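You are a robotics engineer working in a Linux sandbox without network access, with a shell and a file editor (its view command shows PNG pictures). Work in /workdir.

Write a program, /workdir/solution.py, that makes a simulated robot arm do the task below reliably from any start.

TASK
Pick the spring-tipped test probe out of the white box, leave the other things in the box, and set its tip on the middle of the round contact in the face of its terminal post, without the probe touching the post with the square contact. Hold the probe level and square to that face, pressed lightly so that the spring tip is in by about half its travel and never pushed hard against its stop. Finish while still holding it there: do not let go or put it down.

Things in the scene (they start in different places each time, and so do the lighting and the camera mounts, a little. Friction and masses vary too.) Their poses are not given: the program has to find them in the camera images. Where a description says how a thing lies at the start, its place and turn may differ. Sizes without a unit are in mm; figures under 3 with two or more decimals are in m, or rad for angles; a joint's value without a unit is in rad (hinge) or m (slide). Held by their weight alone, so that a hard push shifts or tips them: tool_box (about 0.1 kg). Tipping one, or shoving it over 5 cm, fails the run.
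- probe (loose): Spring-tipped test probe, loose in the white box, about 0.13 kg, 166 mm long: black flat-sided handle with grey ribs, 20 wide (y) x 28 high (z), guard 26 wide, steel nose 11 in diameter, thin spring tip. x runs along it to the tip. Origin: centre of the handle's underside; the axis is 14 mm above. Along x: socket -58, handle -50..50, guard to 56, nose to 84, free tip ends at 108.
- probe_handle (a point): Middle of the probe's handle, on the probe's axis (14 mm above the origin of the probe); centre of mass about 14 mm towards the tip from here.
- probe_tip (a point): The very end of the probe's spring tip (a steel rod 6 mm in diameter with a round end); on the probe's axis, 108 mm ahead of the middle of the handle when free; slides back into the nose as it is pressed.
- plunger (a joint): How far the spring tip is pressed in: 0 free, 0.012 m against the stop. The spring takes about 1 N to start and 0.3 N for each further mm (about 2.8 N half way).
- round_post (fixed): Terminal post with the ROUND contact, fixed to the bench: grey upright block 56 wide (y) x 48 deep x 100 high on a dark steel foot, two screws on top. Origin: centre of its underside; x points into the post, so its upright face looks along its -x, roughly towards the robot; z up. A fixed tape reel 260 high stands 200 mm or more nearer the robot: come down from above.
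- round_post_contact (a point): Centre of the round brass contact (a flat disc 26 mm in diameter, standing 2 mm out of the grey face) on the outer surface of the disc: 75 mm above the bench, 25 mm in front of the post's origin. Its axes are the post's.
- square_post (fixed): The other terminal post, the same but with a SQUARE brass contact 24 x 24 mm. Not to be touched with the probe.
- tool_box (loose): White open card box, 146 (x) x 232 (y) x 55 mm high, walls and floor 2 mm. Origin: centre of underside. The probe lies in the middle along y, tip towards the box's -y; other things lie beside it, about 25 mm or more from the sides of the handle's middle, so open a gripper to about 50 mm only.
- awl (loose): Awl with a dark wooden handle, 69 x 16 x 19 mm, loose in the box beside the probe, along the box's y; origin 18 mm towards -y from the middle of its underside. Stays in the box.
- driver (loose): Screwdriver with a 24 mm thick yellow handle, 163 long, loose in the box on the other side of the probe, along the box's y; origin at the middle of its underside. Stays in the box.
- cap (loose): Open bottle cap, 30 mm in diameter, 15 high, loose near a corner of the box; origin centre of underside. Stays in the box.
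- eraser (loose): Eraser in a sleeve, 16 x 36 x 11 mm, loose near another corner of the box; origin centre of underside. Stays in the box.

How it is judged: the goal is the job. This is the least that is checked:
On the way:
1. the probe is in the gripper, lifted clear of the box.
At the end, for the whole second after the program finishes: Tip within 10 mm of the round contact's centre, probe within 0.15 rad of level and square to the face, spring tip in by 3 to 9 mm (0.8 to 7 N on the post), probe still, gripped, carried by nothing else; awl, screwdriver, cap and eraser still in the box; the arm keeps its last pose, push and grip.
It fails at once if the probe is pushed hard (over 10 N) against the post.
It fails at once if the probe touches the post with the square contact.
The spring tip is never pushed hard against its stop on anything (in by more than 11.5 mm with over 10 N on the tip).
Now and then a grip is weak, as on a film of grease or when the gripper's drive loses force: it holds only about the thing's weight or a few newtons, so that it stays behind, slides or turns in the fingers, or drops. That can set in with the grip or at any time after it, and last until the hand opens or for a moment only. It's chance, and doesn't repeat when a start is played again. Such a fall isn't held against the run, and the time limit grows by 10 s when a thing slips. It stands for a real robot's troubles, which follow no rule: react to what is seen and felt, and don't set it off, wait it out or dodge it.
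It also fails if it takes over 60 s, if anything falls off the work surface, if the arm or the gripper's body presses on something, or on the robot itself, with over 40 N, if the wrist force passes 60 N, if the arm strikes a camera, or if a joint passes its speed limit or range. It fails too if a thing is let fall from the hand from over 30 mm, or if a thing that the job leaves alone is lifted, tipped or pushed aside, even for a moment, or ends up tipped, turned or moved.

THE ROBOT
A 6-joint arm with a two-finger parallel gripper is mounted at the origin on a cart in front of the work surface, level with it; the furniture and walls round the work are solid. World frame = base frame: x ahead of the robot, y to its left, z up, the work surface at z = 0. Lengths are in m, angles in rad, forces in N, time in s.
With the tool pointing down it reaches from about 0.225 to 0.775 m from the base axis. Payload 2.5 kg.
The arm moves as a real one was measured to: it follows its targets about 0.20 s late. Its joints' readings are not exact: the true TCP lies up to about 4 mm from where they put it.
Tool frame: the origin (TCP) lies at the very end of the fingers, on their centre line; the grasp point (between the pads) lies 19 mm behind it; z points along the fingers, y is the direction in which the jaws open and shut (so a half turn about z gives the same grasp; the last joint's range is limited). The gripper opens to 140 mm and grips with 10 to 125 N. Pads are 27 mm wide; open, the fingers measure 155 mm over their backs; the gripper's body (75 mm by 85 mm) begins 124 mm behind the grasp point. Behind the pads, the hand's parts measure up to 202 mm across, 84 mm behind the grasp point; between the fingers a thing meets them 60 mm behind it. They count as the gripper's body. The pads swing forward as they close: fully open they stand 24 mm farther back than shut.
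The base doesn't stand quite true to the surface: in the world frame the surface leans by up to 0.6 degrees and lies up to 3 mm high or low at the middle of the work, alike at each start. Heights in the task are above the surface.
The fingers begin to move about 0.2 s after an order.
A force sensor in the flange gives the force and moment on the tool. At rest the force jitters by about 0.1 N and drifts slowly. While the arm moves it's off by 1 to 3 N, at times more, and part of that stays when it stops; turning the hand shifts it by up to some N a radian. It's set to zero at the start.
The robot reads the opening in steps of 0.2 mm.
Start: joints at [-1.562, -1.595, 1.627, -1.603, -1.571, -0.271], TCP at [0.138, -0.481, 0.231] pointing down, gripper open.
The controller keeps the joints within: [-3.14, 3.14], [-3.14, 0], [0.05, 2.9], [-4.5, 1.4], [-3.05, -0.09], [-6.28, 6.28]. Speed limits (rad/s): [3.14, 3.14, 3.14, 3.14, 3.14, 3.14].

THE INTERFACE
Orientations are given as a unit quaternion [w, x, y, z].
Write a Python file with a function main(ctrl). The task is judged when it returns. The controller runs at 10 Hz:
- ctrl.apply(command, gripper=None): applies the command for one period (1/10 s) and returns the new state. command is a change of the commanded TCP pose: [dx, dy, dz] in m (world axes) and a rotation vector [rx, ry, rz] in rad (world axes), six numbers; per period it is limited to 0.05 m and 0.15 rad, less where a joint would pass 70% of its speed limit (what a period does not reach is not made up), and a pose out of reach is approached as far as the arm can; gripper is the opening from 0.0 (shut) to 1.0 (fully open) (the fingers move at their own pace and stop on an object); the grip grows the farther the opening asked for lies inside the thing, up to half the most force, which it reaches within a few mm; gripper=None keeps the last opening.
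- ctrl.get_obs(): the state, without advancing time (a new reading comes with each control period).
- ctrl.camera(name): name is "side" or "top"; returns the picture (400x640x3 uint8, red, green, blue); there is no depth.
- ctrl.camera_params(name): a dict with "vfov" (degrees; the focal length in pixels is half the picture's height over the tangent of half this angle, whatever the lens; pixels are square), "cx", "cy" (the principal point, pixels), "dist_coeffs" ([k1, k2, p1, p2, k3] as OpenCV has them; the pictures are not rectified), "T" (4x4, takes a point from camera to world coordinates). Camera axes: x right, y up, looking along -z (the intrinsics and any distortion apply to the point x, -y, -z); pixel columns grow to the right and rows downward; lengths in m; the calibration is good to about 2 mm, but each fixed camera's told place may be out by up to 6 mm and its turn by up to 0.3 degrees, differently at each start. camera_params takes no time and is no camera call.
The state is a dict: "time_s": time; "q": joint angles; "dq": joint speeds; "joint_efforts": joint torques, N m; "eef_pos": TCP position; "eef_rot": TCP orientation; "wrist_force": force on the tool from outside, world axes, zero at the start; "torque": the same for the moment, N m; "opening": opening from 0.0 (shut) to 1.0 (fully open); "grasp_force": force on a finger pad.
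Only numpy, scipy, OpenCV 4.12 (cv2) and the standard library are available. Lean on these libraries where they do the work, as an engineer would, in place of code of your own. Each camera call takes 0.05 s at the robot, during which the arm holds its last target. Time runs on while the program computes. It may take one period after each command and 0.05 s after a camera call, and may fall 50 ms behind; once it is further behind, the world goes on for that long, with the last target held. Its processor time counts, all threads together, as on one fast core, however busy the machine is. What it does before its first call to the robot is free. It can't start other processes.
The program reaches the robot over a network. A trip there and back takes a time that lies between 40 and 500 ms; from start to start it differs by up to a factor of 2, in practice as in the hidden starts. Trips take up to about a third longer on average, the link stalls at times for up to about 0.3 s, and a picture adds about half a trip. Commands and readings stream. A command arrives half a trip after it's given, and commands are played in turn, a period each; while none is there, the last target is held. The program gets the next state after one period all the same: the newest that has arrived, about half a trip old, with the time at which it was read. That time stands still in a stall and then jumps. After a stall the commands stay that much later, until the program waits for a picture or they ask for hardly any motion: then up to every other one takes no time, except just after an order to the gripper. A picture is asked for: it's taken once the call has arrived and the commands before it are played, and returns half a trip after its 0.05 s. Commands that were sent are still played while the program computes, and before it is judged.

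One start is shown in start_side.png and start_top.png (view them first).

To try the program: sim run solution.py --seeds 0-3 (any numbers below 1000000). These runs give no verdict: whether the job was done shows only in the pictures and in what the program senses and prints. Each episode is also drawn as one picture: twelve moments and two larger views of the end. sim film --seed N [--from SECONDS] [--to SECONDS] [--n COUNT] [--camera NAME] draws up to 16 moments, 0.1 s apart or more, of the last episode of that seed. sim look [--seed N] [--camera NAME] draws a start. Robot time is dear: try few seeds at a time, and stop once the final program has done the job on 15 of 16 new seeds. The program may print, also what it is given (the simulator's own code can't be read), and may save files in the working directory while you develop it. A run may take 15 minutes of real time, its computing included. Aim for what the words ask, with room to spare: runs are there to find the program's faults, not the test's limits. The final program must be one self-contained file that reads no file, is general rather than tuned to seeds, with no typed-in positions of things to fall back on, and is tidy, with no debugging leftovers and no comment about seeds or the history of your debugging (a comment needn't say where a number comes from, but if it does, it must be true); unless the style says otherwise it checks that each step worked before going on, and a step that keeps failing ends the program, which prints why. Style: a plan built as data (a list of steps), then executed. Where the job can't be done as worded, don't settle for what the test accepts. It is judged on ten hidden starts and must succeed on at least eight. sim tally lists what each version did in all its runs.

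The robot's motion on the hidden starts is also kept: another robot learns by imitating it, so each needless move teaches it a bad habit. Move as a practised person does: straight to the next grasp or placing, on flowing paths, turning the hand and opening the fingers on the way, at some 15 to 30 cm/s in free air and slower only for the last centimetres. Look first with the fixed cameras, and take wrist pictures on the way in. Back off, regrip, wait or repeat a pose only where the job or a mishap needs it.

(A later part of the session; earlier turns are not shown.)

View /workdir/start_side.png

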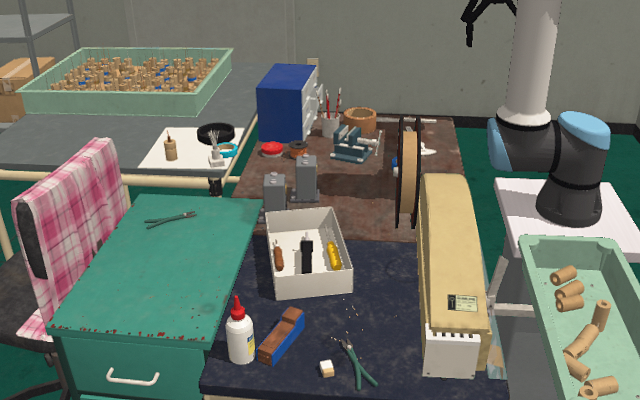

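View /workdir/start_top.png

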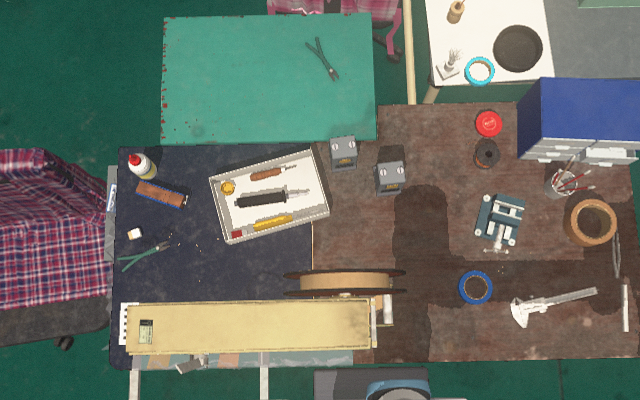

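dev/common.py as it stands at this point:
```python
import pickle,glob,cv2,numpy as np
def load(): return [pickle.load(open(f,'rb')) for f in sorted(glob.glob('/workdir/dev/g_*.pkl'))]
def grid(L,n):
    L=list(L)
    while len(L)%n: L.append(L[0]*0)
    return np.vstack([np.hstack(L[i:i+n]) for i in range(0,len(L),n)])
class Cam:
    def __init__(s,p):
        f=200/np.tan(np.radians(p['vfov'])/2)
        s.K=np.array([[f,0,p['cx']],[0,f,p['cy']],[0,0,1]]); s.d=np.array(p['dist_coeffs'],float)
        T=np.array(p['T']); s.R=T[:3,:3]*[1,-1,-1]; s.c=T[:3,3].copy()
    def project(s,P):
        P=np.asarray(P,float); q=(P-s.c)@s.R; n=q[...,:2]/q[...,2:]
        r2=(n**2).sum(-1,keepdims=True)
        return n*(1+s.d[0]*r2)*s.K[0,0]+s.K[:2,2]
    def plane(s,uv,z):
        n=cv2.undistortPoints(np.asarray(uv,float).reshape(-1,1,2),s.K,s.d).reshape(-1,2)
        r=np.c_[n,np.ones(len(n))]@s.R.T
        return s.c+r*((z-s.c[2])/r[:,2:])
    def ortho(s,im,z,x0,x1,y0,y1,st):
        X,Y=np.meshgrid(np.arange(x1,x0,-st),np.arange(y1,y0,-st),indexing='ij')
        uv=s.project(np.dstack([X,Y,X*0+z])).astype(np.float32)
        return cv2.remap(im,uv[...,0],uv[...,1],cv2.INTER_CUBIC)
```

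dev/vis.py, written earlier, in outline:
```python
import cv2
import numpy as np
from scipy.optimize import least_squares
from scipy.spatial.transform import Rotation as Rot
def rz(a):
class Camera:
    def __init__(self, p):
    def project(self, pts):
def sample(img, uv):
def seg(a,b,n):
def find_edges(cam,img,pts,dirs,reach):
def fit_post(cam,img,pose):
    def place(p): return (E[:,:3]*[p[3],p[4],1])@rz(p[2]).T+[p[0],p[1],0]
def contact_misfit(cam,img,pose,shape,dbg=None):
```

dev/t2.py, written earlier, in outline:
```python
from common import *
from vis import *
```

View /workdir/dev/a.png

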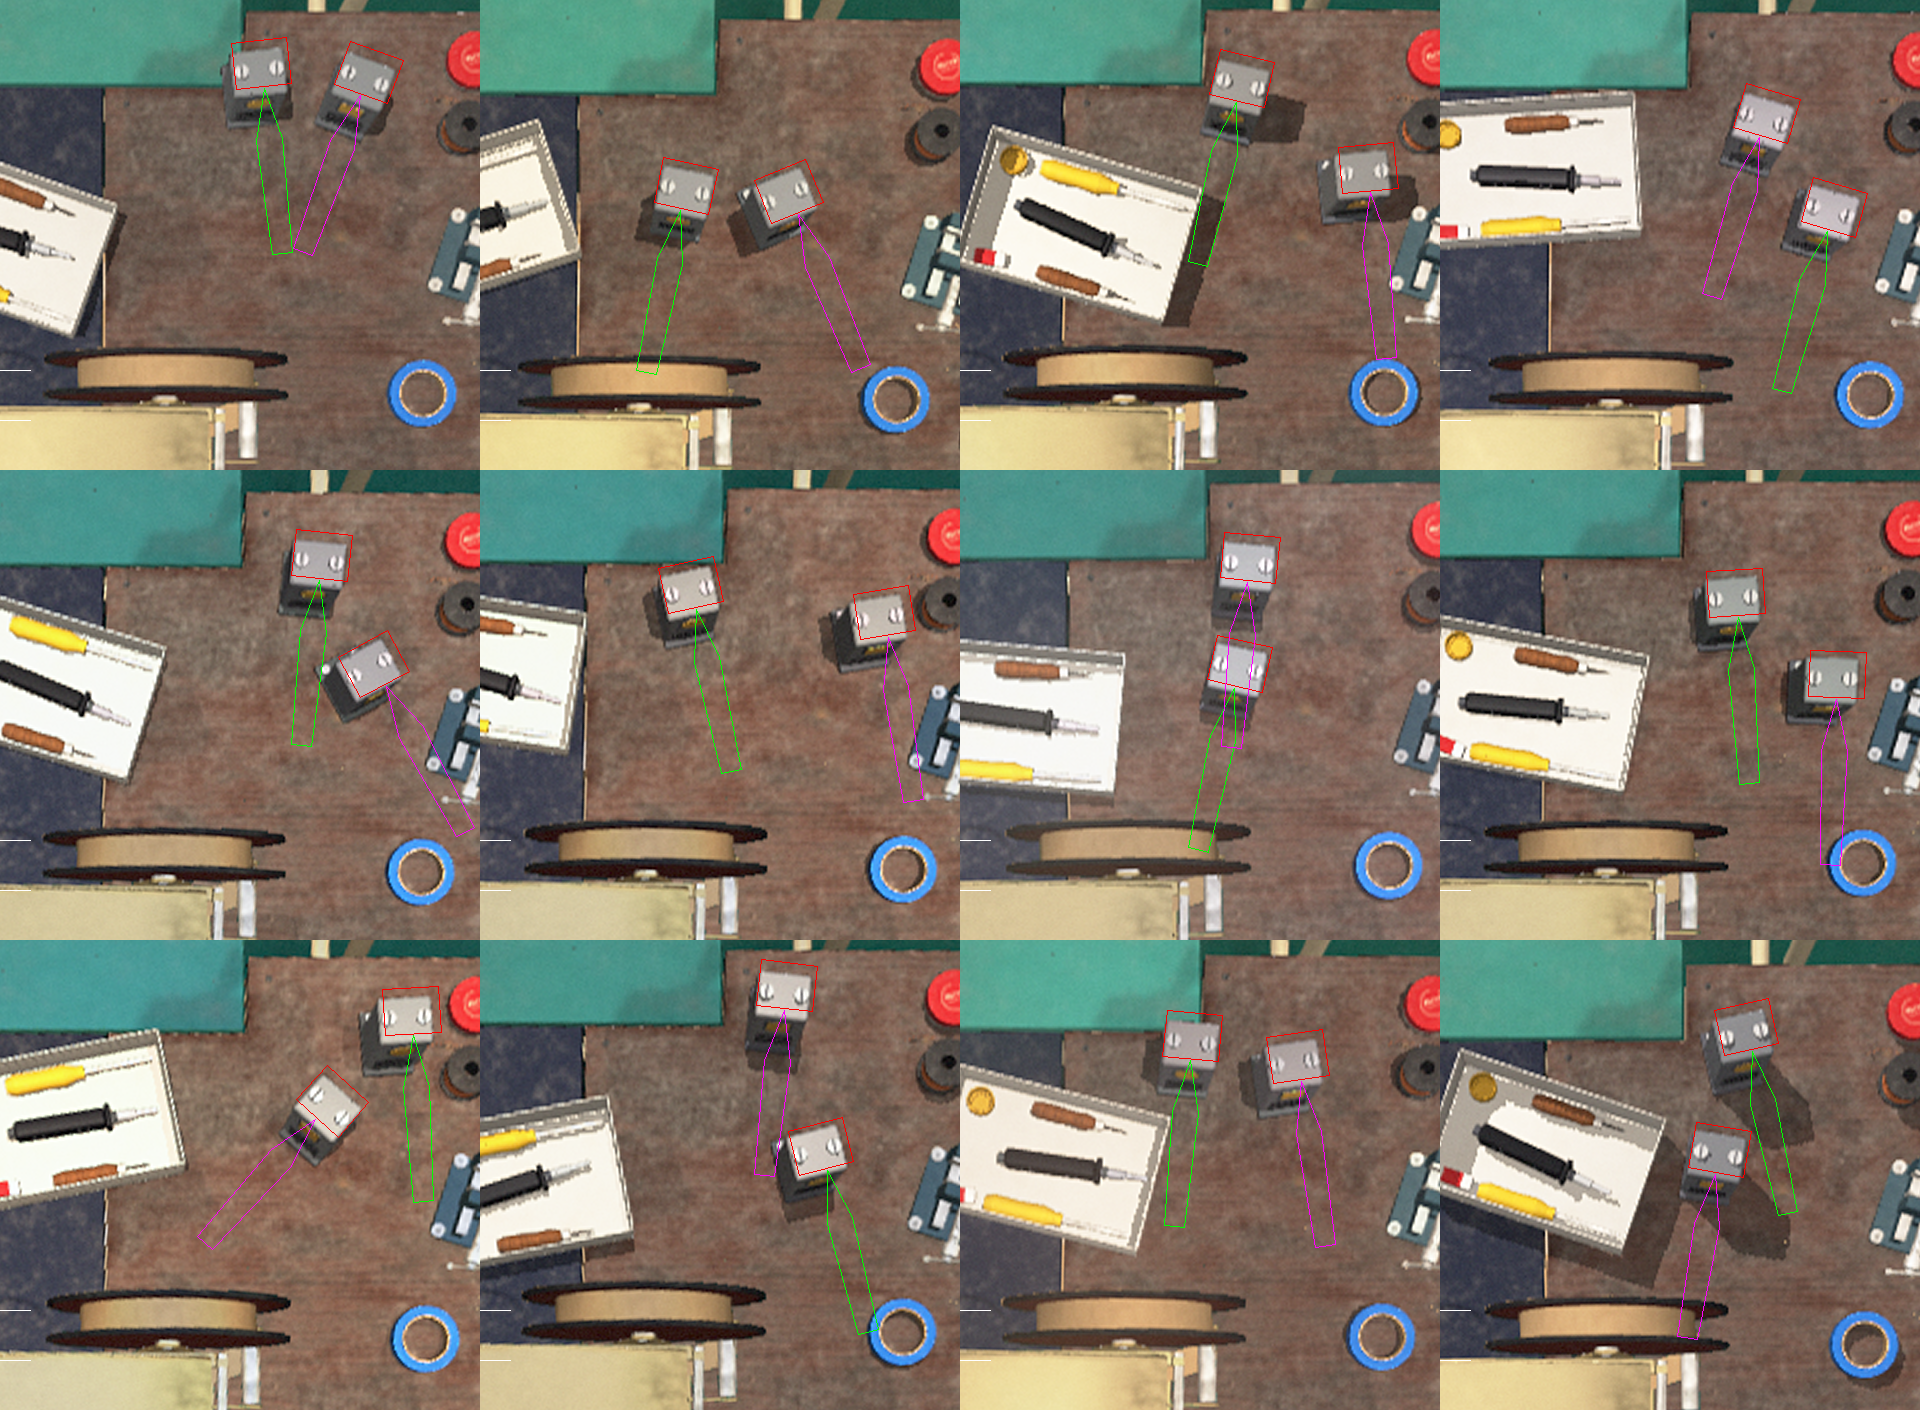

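```bash
cd /workdir; time (for s in $(seq 100 159); do sim look --seed $s --camera top >/dev/null; done); ls pics | head -5; python3 -c "
import cv2,glob;print(cv2.imread(sorted(glob.glob('pics/*100*'))[0]).shape)"; sim tally
```

```text
look_1.png
look_10.png
look_11.png
look_12.png
look_13.png
version 1, dev/grab.py: 1 runs, on seeds 0; peak wrist force 0 N, highest fall 0 mm
version 2, dev/grab.py: 12 runs, on seeds 0-11; peak wrist force 0 N, highest fall 0 mm
The program as it stands hasn't run.

real	3m45.099s
user	0m2.283s
sys	0m0.564s
Traceback (most recent call last):
  File "<string>", line 2, in <module>
    import cv2,glob;print(cv2.imread(sorted(glob.glob('pics/*100*'))[0]).shape)
                                     ~~~~~~~~~~~~~~~~~~~~~~~~~~~~~~~^^^
IndexError: list index out of range
```

```bash
cd /workdir; ls pics | wc -l; cat > dev/t5.py <<'E'
from common import *
from vis import *
import t2,t3
D=load();d=D[3];c0=Cam(d['top_p']);ref=d['top'][0]
sift=cv2.SIFT_create(contrastThreshold=.015)
mask=np.zeros((400,640),np.uint8)
for poly in([[.41,.6],[.68,.6],[.68,.42],[.41,.42]],[[.3,-.18],[.47,-.18],[.47,-.52],[.3,-.52]],[[.3,-.05],[.5,-.05],[.5,-.2],[.3,-.2]],[[.72,.48],[.98,.48],[.98,.05],[.72,.05]],[[.47,-.2],[.75,-.2],[.75,-.3],[.47,-.3]]):
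    cv2.fillPoly(mask,[c0.project(np.c_[poly,np.zeros(4)]).astype(np.int32)],255)
k0,d0=sift.detectAndCompute(cv2.cvtColor(ref,cv2.COLOR_RGB2GRAY),mask)
P0=c0.plane(np.array([k.pt for k in k0]),0.005)
out=[];L=[]
for n in range(2,62):
    im=cv2.imread('../pics/look_%d.png'%n)[...,::-1].copy()
    k1,d1=sift.detectAndCompute(cv2.cvtColor(im,cv2.COLOR_RGB2GRAY),None)
    m=[a for a,b in cv2.BFMatcher().knnMatch(d0,d1,2) if a.distance<.7*b.distance]
    P=P0[[a.queryIdx for a in m]];U=np.array([k1[a.trainIdx].pt for a in m])
    def mk(x):
        p=dict(d['top_p']);T=np.array(p['T']);T[:3,3]+=x[:3];T[:3,:3]=Rot.from_rotvec(x[3:]).as_matrix()@T[:3,:3];p['T']=T;return p
    x=np.zeros(6)
    for fs in(5,.5): x=least_squares(lambda x:np.r_[(Cam(mk(x)).project(P)-U).ravel(),(x[:3]-[-.012,.005,-.01])/.015],x,loss='cauchy',f_scale=fs).x
    p=mk(x);c=Cam(p);cam=Camera(p);f=im.astype(np.float32)
    Q=[fit_post(cam,f,q)[0] for q in t2.posts(c,f)]
    r=[[t3.misfit(cam,f,q,s,.45,1,-.024)[0] for s in('round','square')] for q in Q]
    e=[a[1]-a[0] for a in r];t=int(e[1]>e[0]);R,S=Q[t],Q[1-t]
    tail=R[:2]-.185*np.array([np.cos(R[2]),np.sin(R[2])])
    loc=(S[:2]-R[:2])@rz(R[2])[:2,:2]
    print(98+n,len(m),'round',R[:3].round(3),'sq',S[:3].round(3),'e %.2f %.2f'%(e[t],e[1-t]),'tail',tail.round(3),'REEL' if tail[0]<.425 and tail[1]>-.035 else '','BLOCK %s'%loc.round(3) if loc[0]<0 and abs(loc[1])<.055 else '')
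    out.append(dict(top=[im],top_p=p,seed=98+n,Q=Q,t=t))
    for q in (R,S):
        u0,v0=c.project(np.array([q[0],q[1],0])+rz(q[2])@[-.025,0,.075]).astype(int)
        L.append(cv2.resize(np.clip(f[v0-7:v0+8,u0-9:u0+11,::-1]*1.5,0,255).astype(np.uint8),None,fx=8,fy=8,interpolation=cv2.INTER_NEAREST))
pickle.dump(out,open('looks.pkl','wb'));cv2.imwrite('a.png',grid(L,12))
E
cd dev; python3 t5.py
```

View /workdir/dev/a.png

```text
61
100 173 round [ 0.694 -0.045 -0.059] sq [ 0.557 -0.078 -0.462] e 0.18 -0.25 tail [ 0.51  -0.034]  BLOCK [-0.135 -0.04 ]
101 175 round [ 0.716 -0.025  0.277] sq [ 0.6   -0.116  0.356] e 0.12 -0.01 tail [ 0.538 -0.075]  
102 185 round [ 0.6   -0.015  0.017] sq [ 0.643 -0.12   0.011] e 0.14 -0.26 tail [ 0.415 -0.018] REEL 
103 199 round [ 0.666  0.009 -0.281] sq [ 0.561 -0.048  0.324] e 0.21 -0.12 tail [0.488 0.06 ]  
104 191 round [ 0.623 -0.139  0.133] sq [ 0.704  0.035 -0.163] e 0.18 -0.32 tail [ 0.44  -0.163]  
105 217 round [ 0.549 -0.143 -0.075] sq [0.682 0.011 0.229] e 0.05 -0.14 tail [ 0.365 -0.129]  
106 122 round [ 0.561 -0.038  0.234] sq [ 0.631  0.047 -0.228] e 0.04 -0.21 tail [ 0.381 -0.081]  
107 176 round [ 0.635 -0.038 -0.128] sq [0.612 0.052 0.164] e 0.22 -0.07 tail [ 0.451 -0.015]  
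108 211 round [ 0.656 -0.031  0.023] sq [ 0.644 -0.124 -0.332] e 0.21 -0.37 tail [ 0.471 -0.036]  
109 217 round [ 0.685 -0.049  0.111] sq [ 0.566 -0.03  -0.225] e 0.23 -0.15 tail [ 0.501 -0.069]  BLOCK [-0.116  0.032]
110 156 round [ 0.628 -0.052  0.126] sq [ 0.702  0.045 -0.343] e 0.12 -0.14 tail [ 0.444 -0.075]  
111 135 round [ 0.631 -0.005 -0.159] sq [ 0.591 -0.128 -0.034] e 0.16 -0.20 tail [0.448 0.024]  
112 184 round [ 0.612 -0.055  0.006] sq [ 0.717 -0.073 -0.336] e 0.09 -0.31 tail [ 0.427 -0.056]  
113 205 round [ 0.716 -0.011 -0.006] sq [ 0.57  -0.151  0.057] e -0.02 -0.15 tail [ 0.531 -0.01 ]  
114 219 round [ 0.684 -0.033 -0.247] sq [ 0.57  -0.109  0.105] e 0.25 0.01 tail [0.505 0.013]  
115 202 round [ 0.706 -0.05  -0.275] sq [ 0.607 -0.02  -0.109] e 0.29 -0.22 tail [0.528 0.001]  BLOCK [-0.104  0.001]
116 165 round [ 0.616 -0.106 -0.023] sq [0.555 0.047 0.149] e 0.07 -0.13 tail [ 0.431 -0.102]  
117 114 round [ 0.58  -0.101 -0.259] sq [ 0.663 -0.002  0.037] e 0.14 -0.17 tail [ 0.401 -0.053]  
118 211 round [ 0.585 -0.16  -0.203] sq [ 0.692 -0.063 -0.086] e 0.18 -0.22 tail [ 0.403 -0.122]  
119 184 round [ 0.637 -0.128  0.285] sq [0.642 0.015 0.034] e 0.23 -0.22 tail [ 0.46 -0.18]  
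120 211 round [ 0.641 -0.081  0.164] sq [0.631 0.026 0.371] e 0.12 -0.15 tail [ 0.458 -0.111]  
121 146 round [ 0.588 -0.046 -0.254] sq [ 0.57  -0.146  0.233] e 0.08 -0.13 tail [0.409 0.001] REEL 
122 198 round [ 0.703  0.124 -0.276] sq [ 0.671 -0.102  0.008] e 0.24 -0.13 tail [0.525 0.174]  
123 138 round [ 0.656 -0.102  0.251] sq [ 0.712 -0.003  0.003] e 0.17 -0.23 tail [ 0.477 -0.148]  
124 198 round [ 0.67  -0.039  0.059] sq [ 0.567 -0.101  0.346] e 0.21 -0.12 tail [ 0.485 -0.05 ]  
125 196 round [0.614 0.067 0.212] sq [ 0.622 -0.08   0.332] e 0.01 -0.14 tail [0.433 0.028]  
126 223 round [ 0.693 -0.121  0.17 ] sq [0.616 0.008 0.018] e 0.25 -0.11 tail [ 0.511 -0.152]  
127 205 round [0.634 0.01  0.023] sq [ 0.694 -0.08  -0.199] e 0.16 -0.24 tail [0.449 0.006]  
128 179 round [ 0.554 -0.007 -0.073] sq [ 0.67  -0.064 -0.805] e 0.03 -0.29 tail [0.369 0.007] REEL 
129 181 round [ 0.612 -0.154 -0.019] sq [0.597 0.025 0.031] e 0.19 -0.10 tail [ 0.427 -0.15 ]  
130 199 round [ 0.59  -0.121  0.055] sq [ 0.591 -0.02  -0.077] e 0.13 -0.12 tail [ 0.406 -0.131]  
131 167 round [ 0.707 -0.057  0.163] sq [ 0.588 -0.067 -0.28 ] e 0.26 -0.19 tail [ 0.524 -0.087]  BLOCK [-0.118  0.01 ]
132 112 round [ 0.587 -0.024 -0.178] sq [ 0.699 -0.11  -0.325] e 0.08 -0.31 tail [0.404 0.009] REEL 
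133 153 round [ 0.644 -0.155  0.266] sq [ 0.541 -0.027 -0.112] e 0.14 -0.14 tail [ 0.465 -0.203]  
134 150 round [0.599 0.035 0.048] sq [ 0.579 -0.058 -0.345] e 0.11 -0.14 tail [0.414 0.026] REEL 
135 138 round [ 0.568  0.027 -0.114] sq [ 0.658 -0.066 -0.243] e 0.03 -0.24 tail [0.385 0.048] REEL 
136 217 round [ 0.562 -0.083  0.006] sq [ 0.715 -0.052  0.063] e 0.01 -0.12 tail [ 0.377 -0.084]  
137 212 round [ 0.692 -0.083  0.277] sq [0.542 0.021 0.149] e 0.18 -0.10 tail [ 0.514 -0.134]  
138 183 round [ 0.545  0.053 -0.153] sq [ 0.642 -0.094 -0.077] e 0.04 -0.16 tail [0.362 0.081] REEL 
139 146 round [ 0.559 -0.003  0.278] sq [ 0.676 -0.04   0.098] e -0.01 -0.11 tail [ 0.381 -0.053]  
140 146 round [ 0.693 -0.085  0.144] sq [0.637 0.002 0.701] e 0.14 -0.09 tail [ 0.509 -0.111]  
141 144 round [ 0.672 -0.145 -0.078] sq [ 0.577 -0.053 -0.075] e 0.25 -0.18 tail [ 0.488 -0.131]  
142 209 round [0.703 0.027 0.209] sq [ 0.656 -0.154  0.08 ] e 0.21 -0.24 tail [ 0.522 -0.011]  
143 177 round [0.564 0.004 0.033] sq [ 0.588 -0.091 -0.174] e 0.05 -0.14 tail [ 0.379 -0.002] REEL 
144 196 round [ 0.554 -0.01   0.2  ] sq [ 0.702 -0.124  0.01 ] e -0.03 -0.20 tail [ 0.372 -0.046]  
145 207 round [ 0.633 -0.152 -0.063] sq [ 0.676 -0.037  0.073] e 0.21 -0.28 tail [ 0.449 -0.14 ]  
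146 155 round [ 0.584 -0.009  0.292] sq [ 0.677 -0.143 -0.248] e 0.05 -0.25 tail [ 0.406 -0.062]  
147 193 round [ 0.642 -0.05   0.177] sq [ 0.612 -0.152 -0.484] e 0.16 -0.30 tail [ 0.46  -0.083]  
148 175 round [ 0.71  -0.027 -0.125] sq [ 0.614 -0.135  0.444] e 0.31 -0.12 tail [ 0.527 -0.004]  
149 212 round [ 0.641 -0.104  0.078] sq [ 0.689 -0.013 -0.002] e 0.19 -0.27 tail [ 0.457 -0.118]  
150 198 round [ 0.578  0.027 -0.211] sq [ 0.685 -0.155 -0.365] e 0.11 -0.29 tail [0.397 0.065] REEL 
151 122 round [ 0.696 -0.004 -0.261] sq [ 0.552 -0.14   0.366] e 0.18 -0.04 tail [0.517 0.044]  
152 218 round [ 0.643  0.001 -0.007] sq [ 0.695 -0.101 -0.049] e 0.11 -0.15 tail [0.458 0.003]  
153 177 round [ 0.615 -0.02   0.097] sq [ 0.72  -0.014  0.024] e 0.12 -0.19 tail [ 0.431 -0.038]  
154 159 round [ 0.603 -0.047 -0.097] sq [ 0.679  0.041 -0.215] e 0.14 -0.31 tail [ 0.419 -0.029] REEL 
155 192 round [ 0.689 -0.145 -0.195] sq [ 0.602 -0.032  0.14 ] e 0.22 -0.08 tail [ 0.507 -0.109]  
156 168 round [ 0.649 -0.135  0.18 ] sq [ 0.63   0.003 -0.312] e 0.12 -0.19 tail [ 0.467 -0.169]  
157 199 round [ 0.594 -0.059 -0.121] sq [0.621 0.029 0.017] e 0.05 -0.19 tail [ 0.41  -0.036]  
158 178 round [0.598 0.009 0.077] sq [ 0.703 -0.132  0.121] e 0.11 -0.22 tail [ 0.413 -0.006] REEL 
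159 177 round [ 0.626 -0.001 -0.118] sq [ 0.69  -0.111  0.215] e 0.16 -0.07 tail [0.442 0.021]
```

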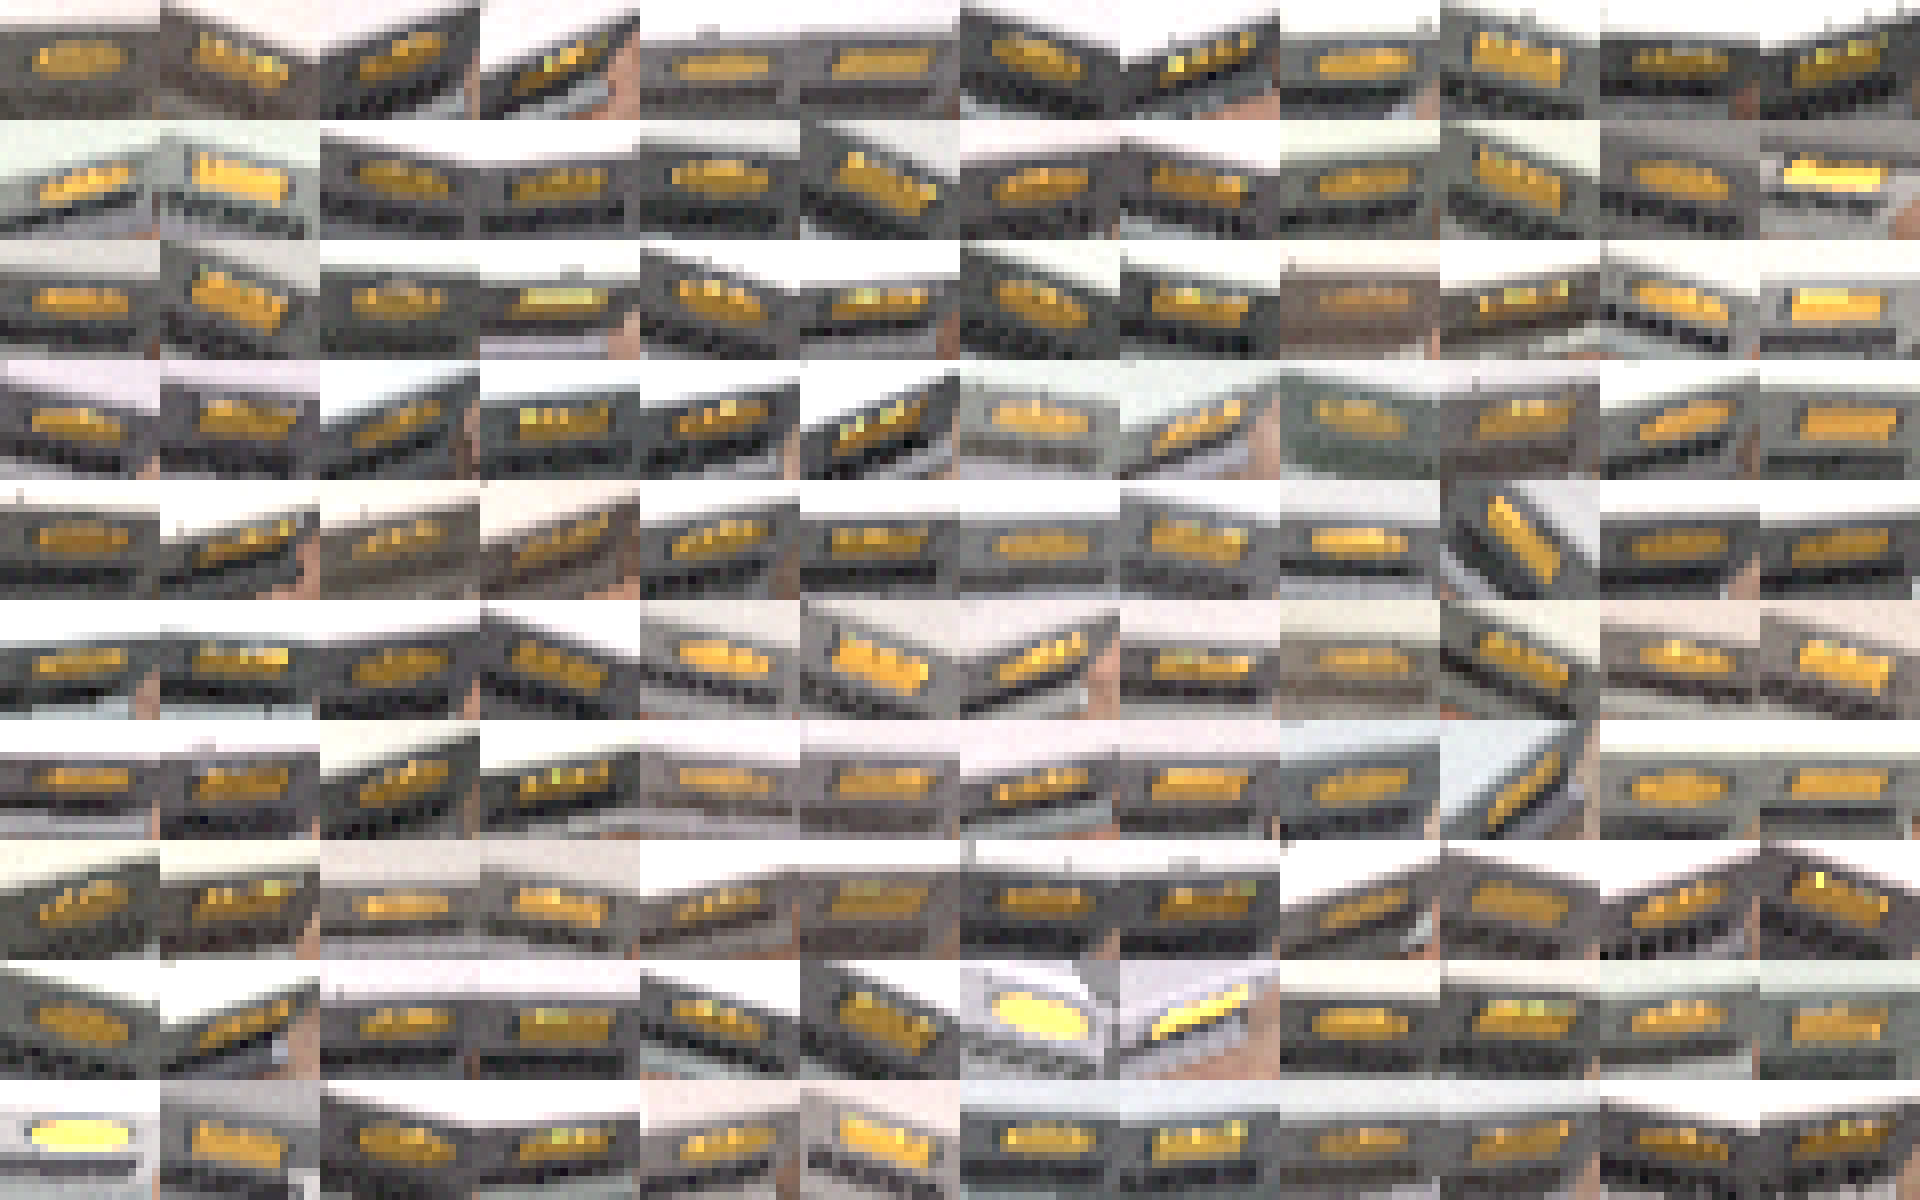

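```bash
cd /workdir/dev; cat >> vis.py <<'E'

def block(x, y, z):
    return np.array([(a, b, c) for a in x for b in y for c in z], float)

def rod(x, r):
    a = np.linspace(0, 2 * np.pi, 12, endpoint=False)
    return np.array([(e, r * np.cos(t), r * np.sin(t)) for e in x for t in a])

HANDLE = block((-.05, .05), (-.01, .01), (-.014, .014))
GUARD = block((.05, .056), (-.013, .013), (-.014, .014))
SOCKET = rod((-.058, -.05), .006)
NOSE = rod((.056, .084), .0055)
TIP = rod((.084, .108), .003)

def hull(cam, pts):
    return cv2.convexHull(cam.project(pts).astype(np.float32))

def outline(cam, parts, hidden_by=(), pad=1.5):
    """parts in world. returns world pts, outward normals"""
    hulls=[hull(cam,p) for p in list(parts)+list(hidden_by)]
    P,N=[],[]
    for k,p in enumerate(parts):
        uv=cam.project(p); idx=cv2.convexHull(uv.astype(np.float32),returnPoints=False).ravel()
        for i,j in zip(idx,np.roll(idx,1)):
            e=uv[j]-uv[i]; l=np.hypot(*e)
            if l<3: continue
            n=np.array([e[1],-e[0]])/l
            n*=np.sign(n@(uv[i]-uv.mean(0)))
            m=max(1,int((l-2)/1.5))
            for t in (1+(np.arange(m)+.5)*(l-2)/m)/l:
                q=uv[i]+t*e+pad*n
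                if all(cv2.pointPolygonTest(h,tuple(q),True)<(-pad if a>=len(parts) else 0) for a,h in enumerate(hulls) if a!=k):
                    P.append(p[i]+t*(p[j]-p[i]));N.append(n)
    return np.array(P),np.array(N)

def dark_edges(cam,grey,P,N,reach):
    uv=cam.project(P); s=np.arange(-reach,reach+.01,.25)
    line=uv[:,None]+s[:,None]*N[:,None]
    a,b=sample(grey,line+.75*N[:,None]),sample(grey,line-.75*N[:,None])
    g=a-b
    pick=(g/(b+30)).argmax(1)
    g=g*(abs(s-s[pick][:,None])<1.6)
    w=np.clip(g-.5*g.max(1,keepdims=True),0,None)+1e-9
    return uv+((w@s)/w.sum(1))[:,None]*N,g.max(1)
E
cat > t6.py <<'E'
from common import *
from vis import *
def blob(cam,im):
    c=cam
    o=Cam.ortho(c,im,.02,.38,.75,0,.5,.002).astype(np.float32).max(2)
    best=(0,)
    for a in np.arange(-2.4,-.7,.08):
        g=np.arange(35,-36,-1)*.002; X,Y=np.meshgrid(g,g,indexing='ij')
        x=X*np.cos(a)+Y*np.sin(a); y=-X*np.sin(a)+Y*np.cos(a)
        i=(abs(x-.003)<.053)&(abs(y)<.011); r=(abs(x-.003)<.066)&(abs(y)<.024)&~i
        s=cv2.matchTemplate(o,(r/r.sum()-1.*i/i.sum()).astype(np.float32),cv2.TM_CCORR)
        u,v=np.unravel_index(s.argmax(),s.shape)
        if s.max()>best[0]: best=(s.max(),.75-(u+35)*.002,.5-(v+35)*.002,a)
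    return np.array(best[1:])
def fitp(cam,im,p,hid=(),reaches=(3,2,1.5),yaw=None):
    grey=im.astype(np.float32).max(2)
    for reach in reaches:
        W=lambda Q,p:Q@rz(p[2]).T+[p[0],p[1],.016]
        P,N=outline(cam,[W(HANDLE,p),W(GUARD,p)],[W(SOCKET,p),*hid])
        uv,g=dark_edges(cam,grey,P,N,reach);Lc=(P-[p[0],p[1],.016])@rz(p[2])
        ok=g>25
        r=least_squares(lambda q:((cam.project(W(Lc,q))-uv)*N).sum(1)[ok],p,loss='cauchy',f_scale=.5,x_scale=[.001,.001,.02]);p=r.x
    return p,uv[ok],r.fun
def show(cam,im,parts,c,uv=(),w=40,h=25,S=8):
    u,v=cam.project(c).astype(int)-[w,h]
    o=cv2.resize(im[v:v+2*h,u:u+2*w,::-1],None,fx=S,fy=S,interpolation=cv2.INTER_CUBIC)
    for p in parts: cv2.polylines(o,[((hull(cam,p)[:,0]-[u,v]+.5)*S).astype(np.int32)],1,(0,255,0))
    for q in uv: cv2.circle(o,((q-[u,v]+.5)*S).astype(int),1,(0,0,255),-1)
    return o
if __name__=='__main__':
  L=[]
  for k,d in enumerate(load()):
    cam=Camera(d['top_p']);s=Camera(d['side_p'])
    p=blob(cam,d['top'][0]);p,uv,r=fitp(cam,d['top'][0],p)
    q,uv2,r2=fitp(s,d['side'][0],p,reaches=(7,4,2,1.5))
    print(k,p.round(4),r.mean().round(2),r.std().round(2),(q-p).round(4),r2.mean().round(2),r2.std().round(2))
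    if k<6:
      for c,im,a,u in((cam,d['top'][0],p,uv),(s,d['side'][0],q,uv2)):
        L.append(show(c,im,[Q@rz(a[2]).T+[a[0],a[1],.016] for Q in(HANDLE,GUARD,SOCKET,NOSE,TIP)],np.r_[a[:2],.016]+rz(a[2])@[.02,0,0],u,48,30,6))
  cv2.imwrite('a.png',grid(L,3))
E
python3 t6.py
```

View /workdir/dev/a.png

```text
0 [ 0.5606  0.299  -1.8484] 0.49 0.23 [-0.0081  0.0166  0.0304] 0.6 0.51
1 [ 0.5621  0.3024 -1.2876] 0.4 0.22 [ 0.0057 -0.0157 -0.0086] 0.5 0.5
2 [ 0.5675  0.1608 -1.997 ] 0.45 0.31 [-0.0079 -0.0056 -0.0279] 0.64 0.74
3 [ 0.6173  0.1834 -1.6161] 0.54 0.37 [0.0008 0.0015 0.0188] 0.31 0.56
4 [ 0.5766  0.231  -1.9667] 0.41 0.29 [0.006  0.0096 0.0445] 0.51 0.44
5 [ 0.5912  0.2894 -1.8594] 0.55 0.36 [0.0006 0.0051 0.032 ] 0.64 0.51
6 [ 0.5444  0.2314 -1.7064] 0.36 0.19 [-0.0012  0.0084  0.0198] 0.45 0.44
7 [ 0.5537  0.1951 -1.6509] 0.49 0.26 [-0.001   0.0064  0.0166] 0.38 0.46
8 [ 0.6117  0.2074 -1.3838] 0.6 0.36 [-0.0007 -0.0073 -0.0329] -0.08 0.55
9 [ 0.5375  0.2563 -1.2523] 0.48 0.26 [-0.0041  0.0207 -0.0233] 0.53 0.51
10 [ 0.5673  0.1761 -1.7148] 0.51 0.29 [0.0004 0.0091 0.0205] 0.54 0.45
11 [ 0.5832  0.1857 -2.0104] 0.46 0.25 [ 0.0056 -0.0245 -0.068 ] 0.32 0.84
```

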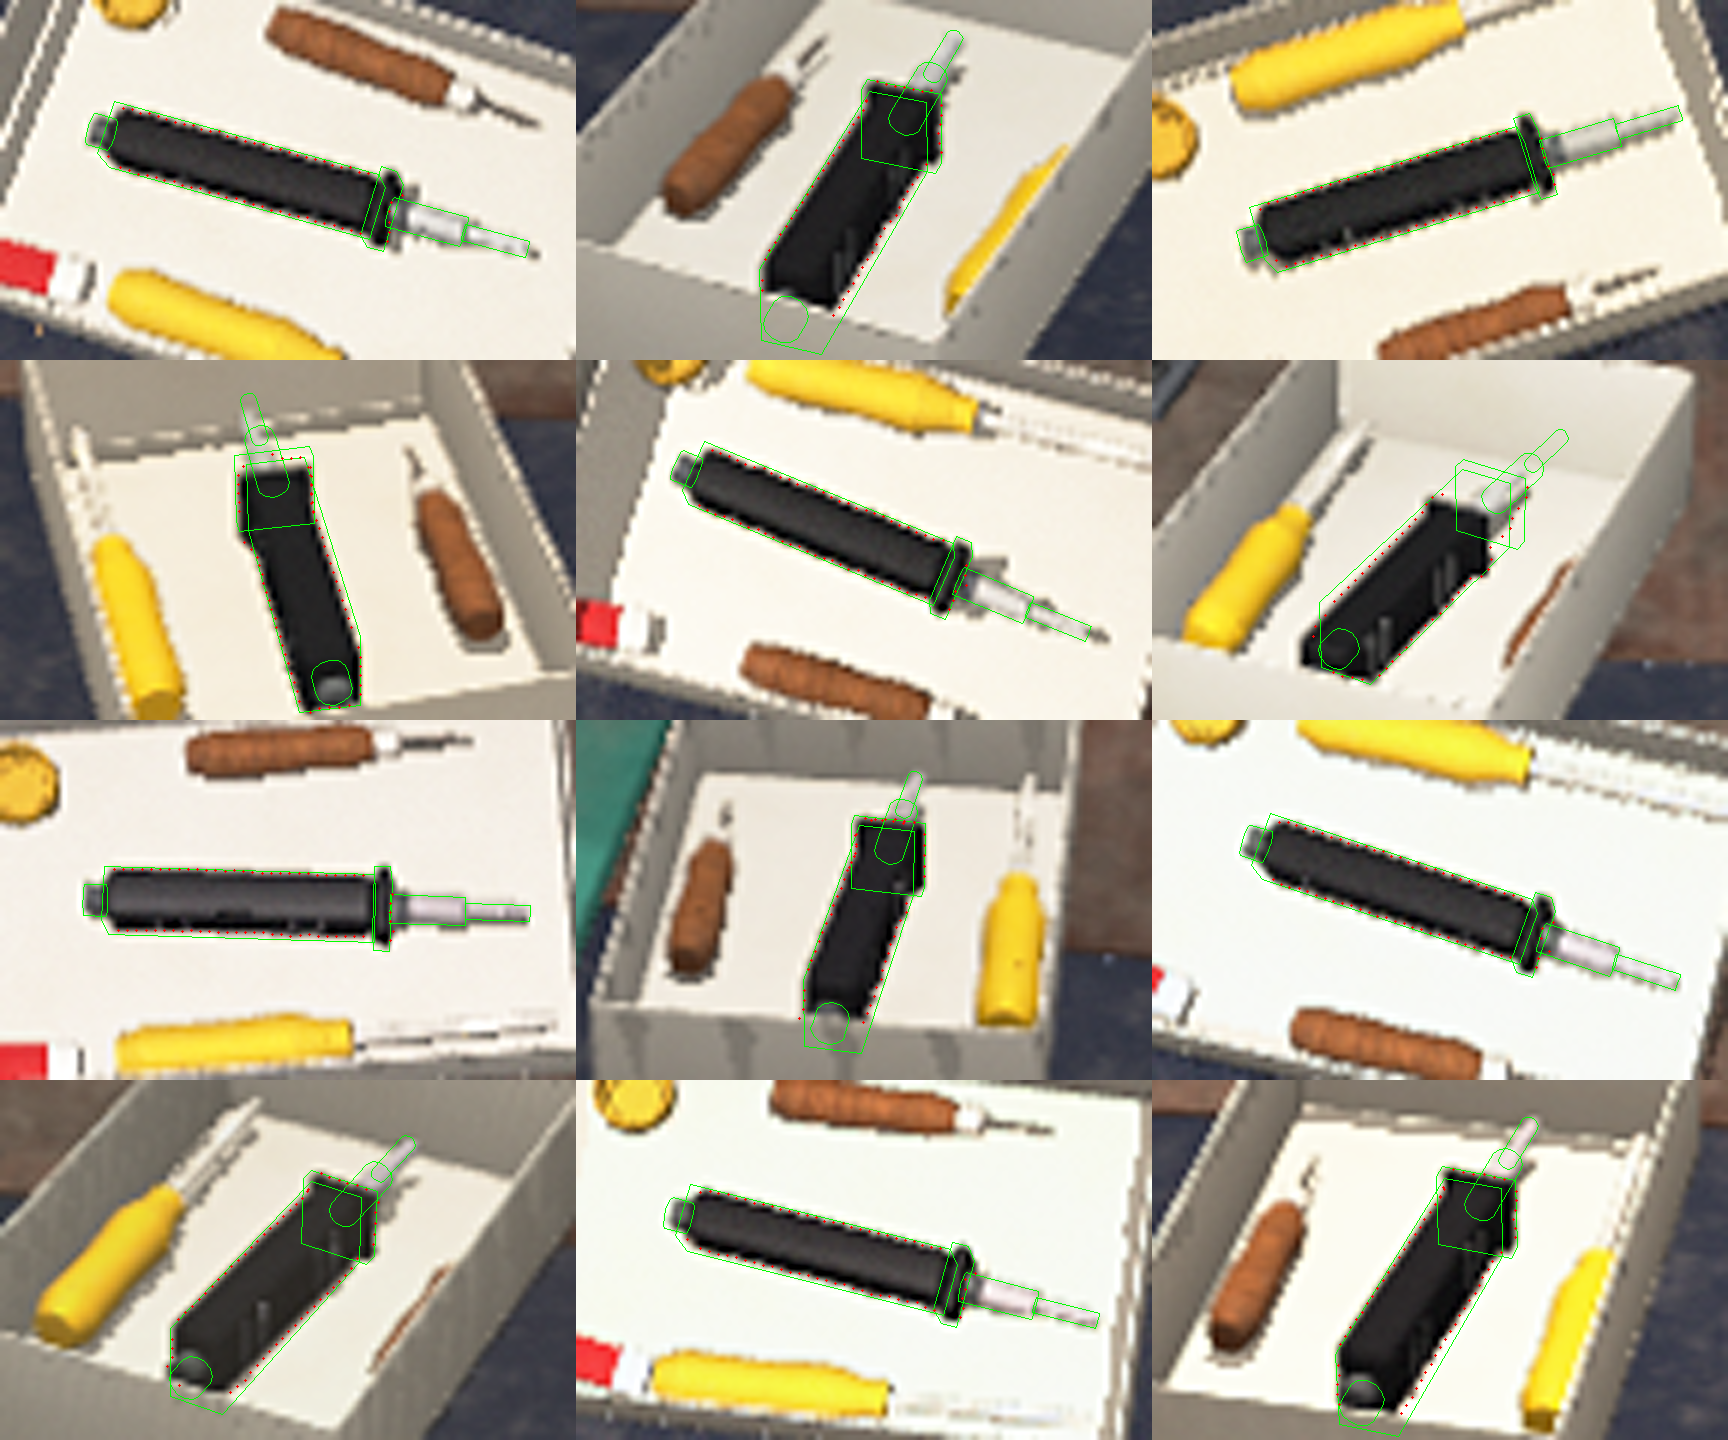

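```bash
cd /workdir/dev; cat > ex1.py <<'E'
import sys; sys.path.insert(0,'/workdir/dev')
import numpy as np,pickle,glob
from scipy.spatial.transform import Rotation as Rot
from scipy.interpolate import BSpline
def down(yaw): return Rot.from_euler('z',yaw)*Rot.from_euler('x',np.pi)
class Arm:
    def __init__(s,c):
        s.c=c;o=c.get_obs();s.p=np.array(o['eef_pos']);s.R=Rot.from_quat(np.roll(o['eef_rot'],-1));s.log=[];s.pics=[];s.tag=''
    def go(s,p,R,g=None):
        o=s.c.apply(np.r_[p-s.p,(R*s.R.inv()).as_rotvec()],g);s.p,s.R=np.array(p),R
        s.log.append(dict(o,cmd=s.p.copy(),tag=s.tag));return o
    def wait(s,n,g=None):
        for i in range(n): o=s.go(s.p,s.R,g)
        return o
    def move(s,pts,R,T,g=None):
        P=np.vstack([s.p,pts]);k=min(2,len(P)-1)
        sp=BSpline(np.r_[[0]*k,np.linspace(0,1,len(P)-k+1),[1]*k],P,k)(np.linspace(0,1,200))
        l=np.r_[0,np.cumsum(np.linalg.norm(np.diff(sp,axis=0),axis=1))];R0=s.R;w=(R*R0.inv()).as_rotvec()
        n=int(T*10)
        for i in range(1,n+1):
            u=.5-.5*np.cos(np.pi*i/n)
            s.go(np.array([np.interp(u*l[-1],l,sp[:,j]) for j in range(3)]),Rot.from_rotvec(w*u)*R0,g)
    def pic(s,tag):
        d={'tag':tag,'o0':s.c.get_obs()}
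        for n in('side','top'): d[n]=s.c.camera(n);d[n+'_o']=s.c.get_obs()
        s.pics.append(d)
def main(ctrl):
    from common import Cam
    import vis,t2,t3,t6
    a=Arm(ctrl);a.pic('start');tp,sp=ctrl.camera_params('top'),ctrl.camera_params('side')
    cam=vis.Camera(tp);im=a.pics[0]['top'];f=im.astype(np.float32)
    p=t6.fitp(cam,im,t6.blob(cam,im))[0]
    Q=[vis.fit_post(cam,f,q)[0] for q in t2.posts(Cam(tp),f)]
    e=[t3.misfit(cam,f,q,'square',.45,1,-.024)[0]-t3.misfit(cam,f,q,'round',.45,1,-.024)[0] for q in Q]
    post=Q[int(e[1]>e[0])];print(p,post)
    g=np.r_[p[:2],0]+vis.rz(p[2])@[.014,0,.012]
    try:
        a.tag='reach';a.move([[.25,-.35,.34],[g[0]-.03,g[1]-.12,.36],g+[0,0,.15],g+[0,0,.05]],down(p[2]),4.5,.32)
        a.wait(4);a.pic('hover')
        a.tag='down';a.move([g],a.R,1.2);a.wait(4);a.pic('down')
        a.tag='close';a.wait(12,0.);a.pic('closed')
        a.tag='lift';a.move([g+[0,0,.11]],a.R,1.);a.wait(6);a.pic('lifted')
        n=vis.rz(post[2])[:,0];t=np.r_[post[:2],.071]-n*(.025+.094+.02)
        a.tag='carry';a.move([t+[0,0,.06],t],down(post[2]),2.);a.wait(10);a.pic('standoff')
        f0=np.mean([a.wait(1)['wrist_force'] for i in range(4)],0)
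        a.tag='press'
        for i in range(45):
            o=a.go(a.p+n*.0008,a.R)
            if -(o['wrist_force']-f0)@n>2.0:break
        a.tag='hold';a.wait(15);a.pic('end')
    finally:
        pickle.dump(dict(log=a.log,pics=a.pics,top_p=tp,side_p=sp,p=p,post=post),open('/workdir/dev/e_%d.pkl'%len(glob.glob('/workdir/dev/e_*')),'wb'))
E
cd ..; sim run dev/ex1.py --seeds 7
```

```text
seed 7: stopped at 0.00 s: the program stopped with an error, or used up its computing time (0.0 s)
  peaks (forces smoothed over 0.04 s; joint_speed as a share of its limit): {'wrist_N': 0.0, 'joint_speed': 0.0}
  printed:
    Traceback (most recent call last):
      File "/workdir/dev/ex1.py", line 29, in main
        import vis,t2,t3,t6
      File "/workdir/dev/t3.py", line 5, in <module>
        D=load();PP=pickle.load(open('pp.pkl','rb'))
                                ~~~~^^^^^^^^^^^^^^^
    FileNotFoundError: [Errno 2] No such file or directory: 'pp.pkl'
1 run
```

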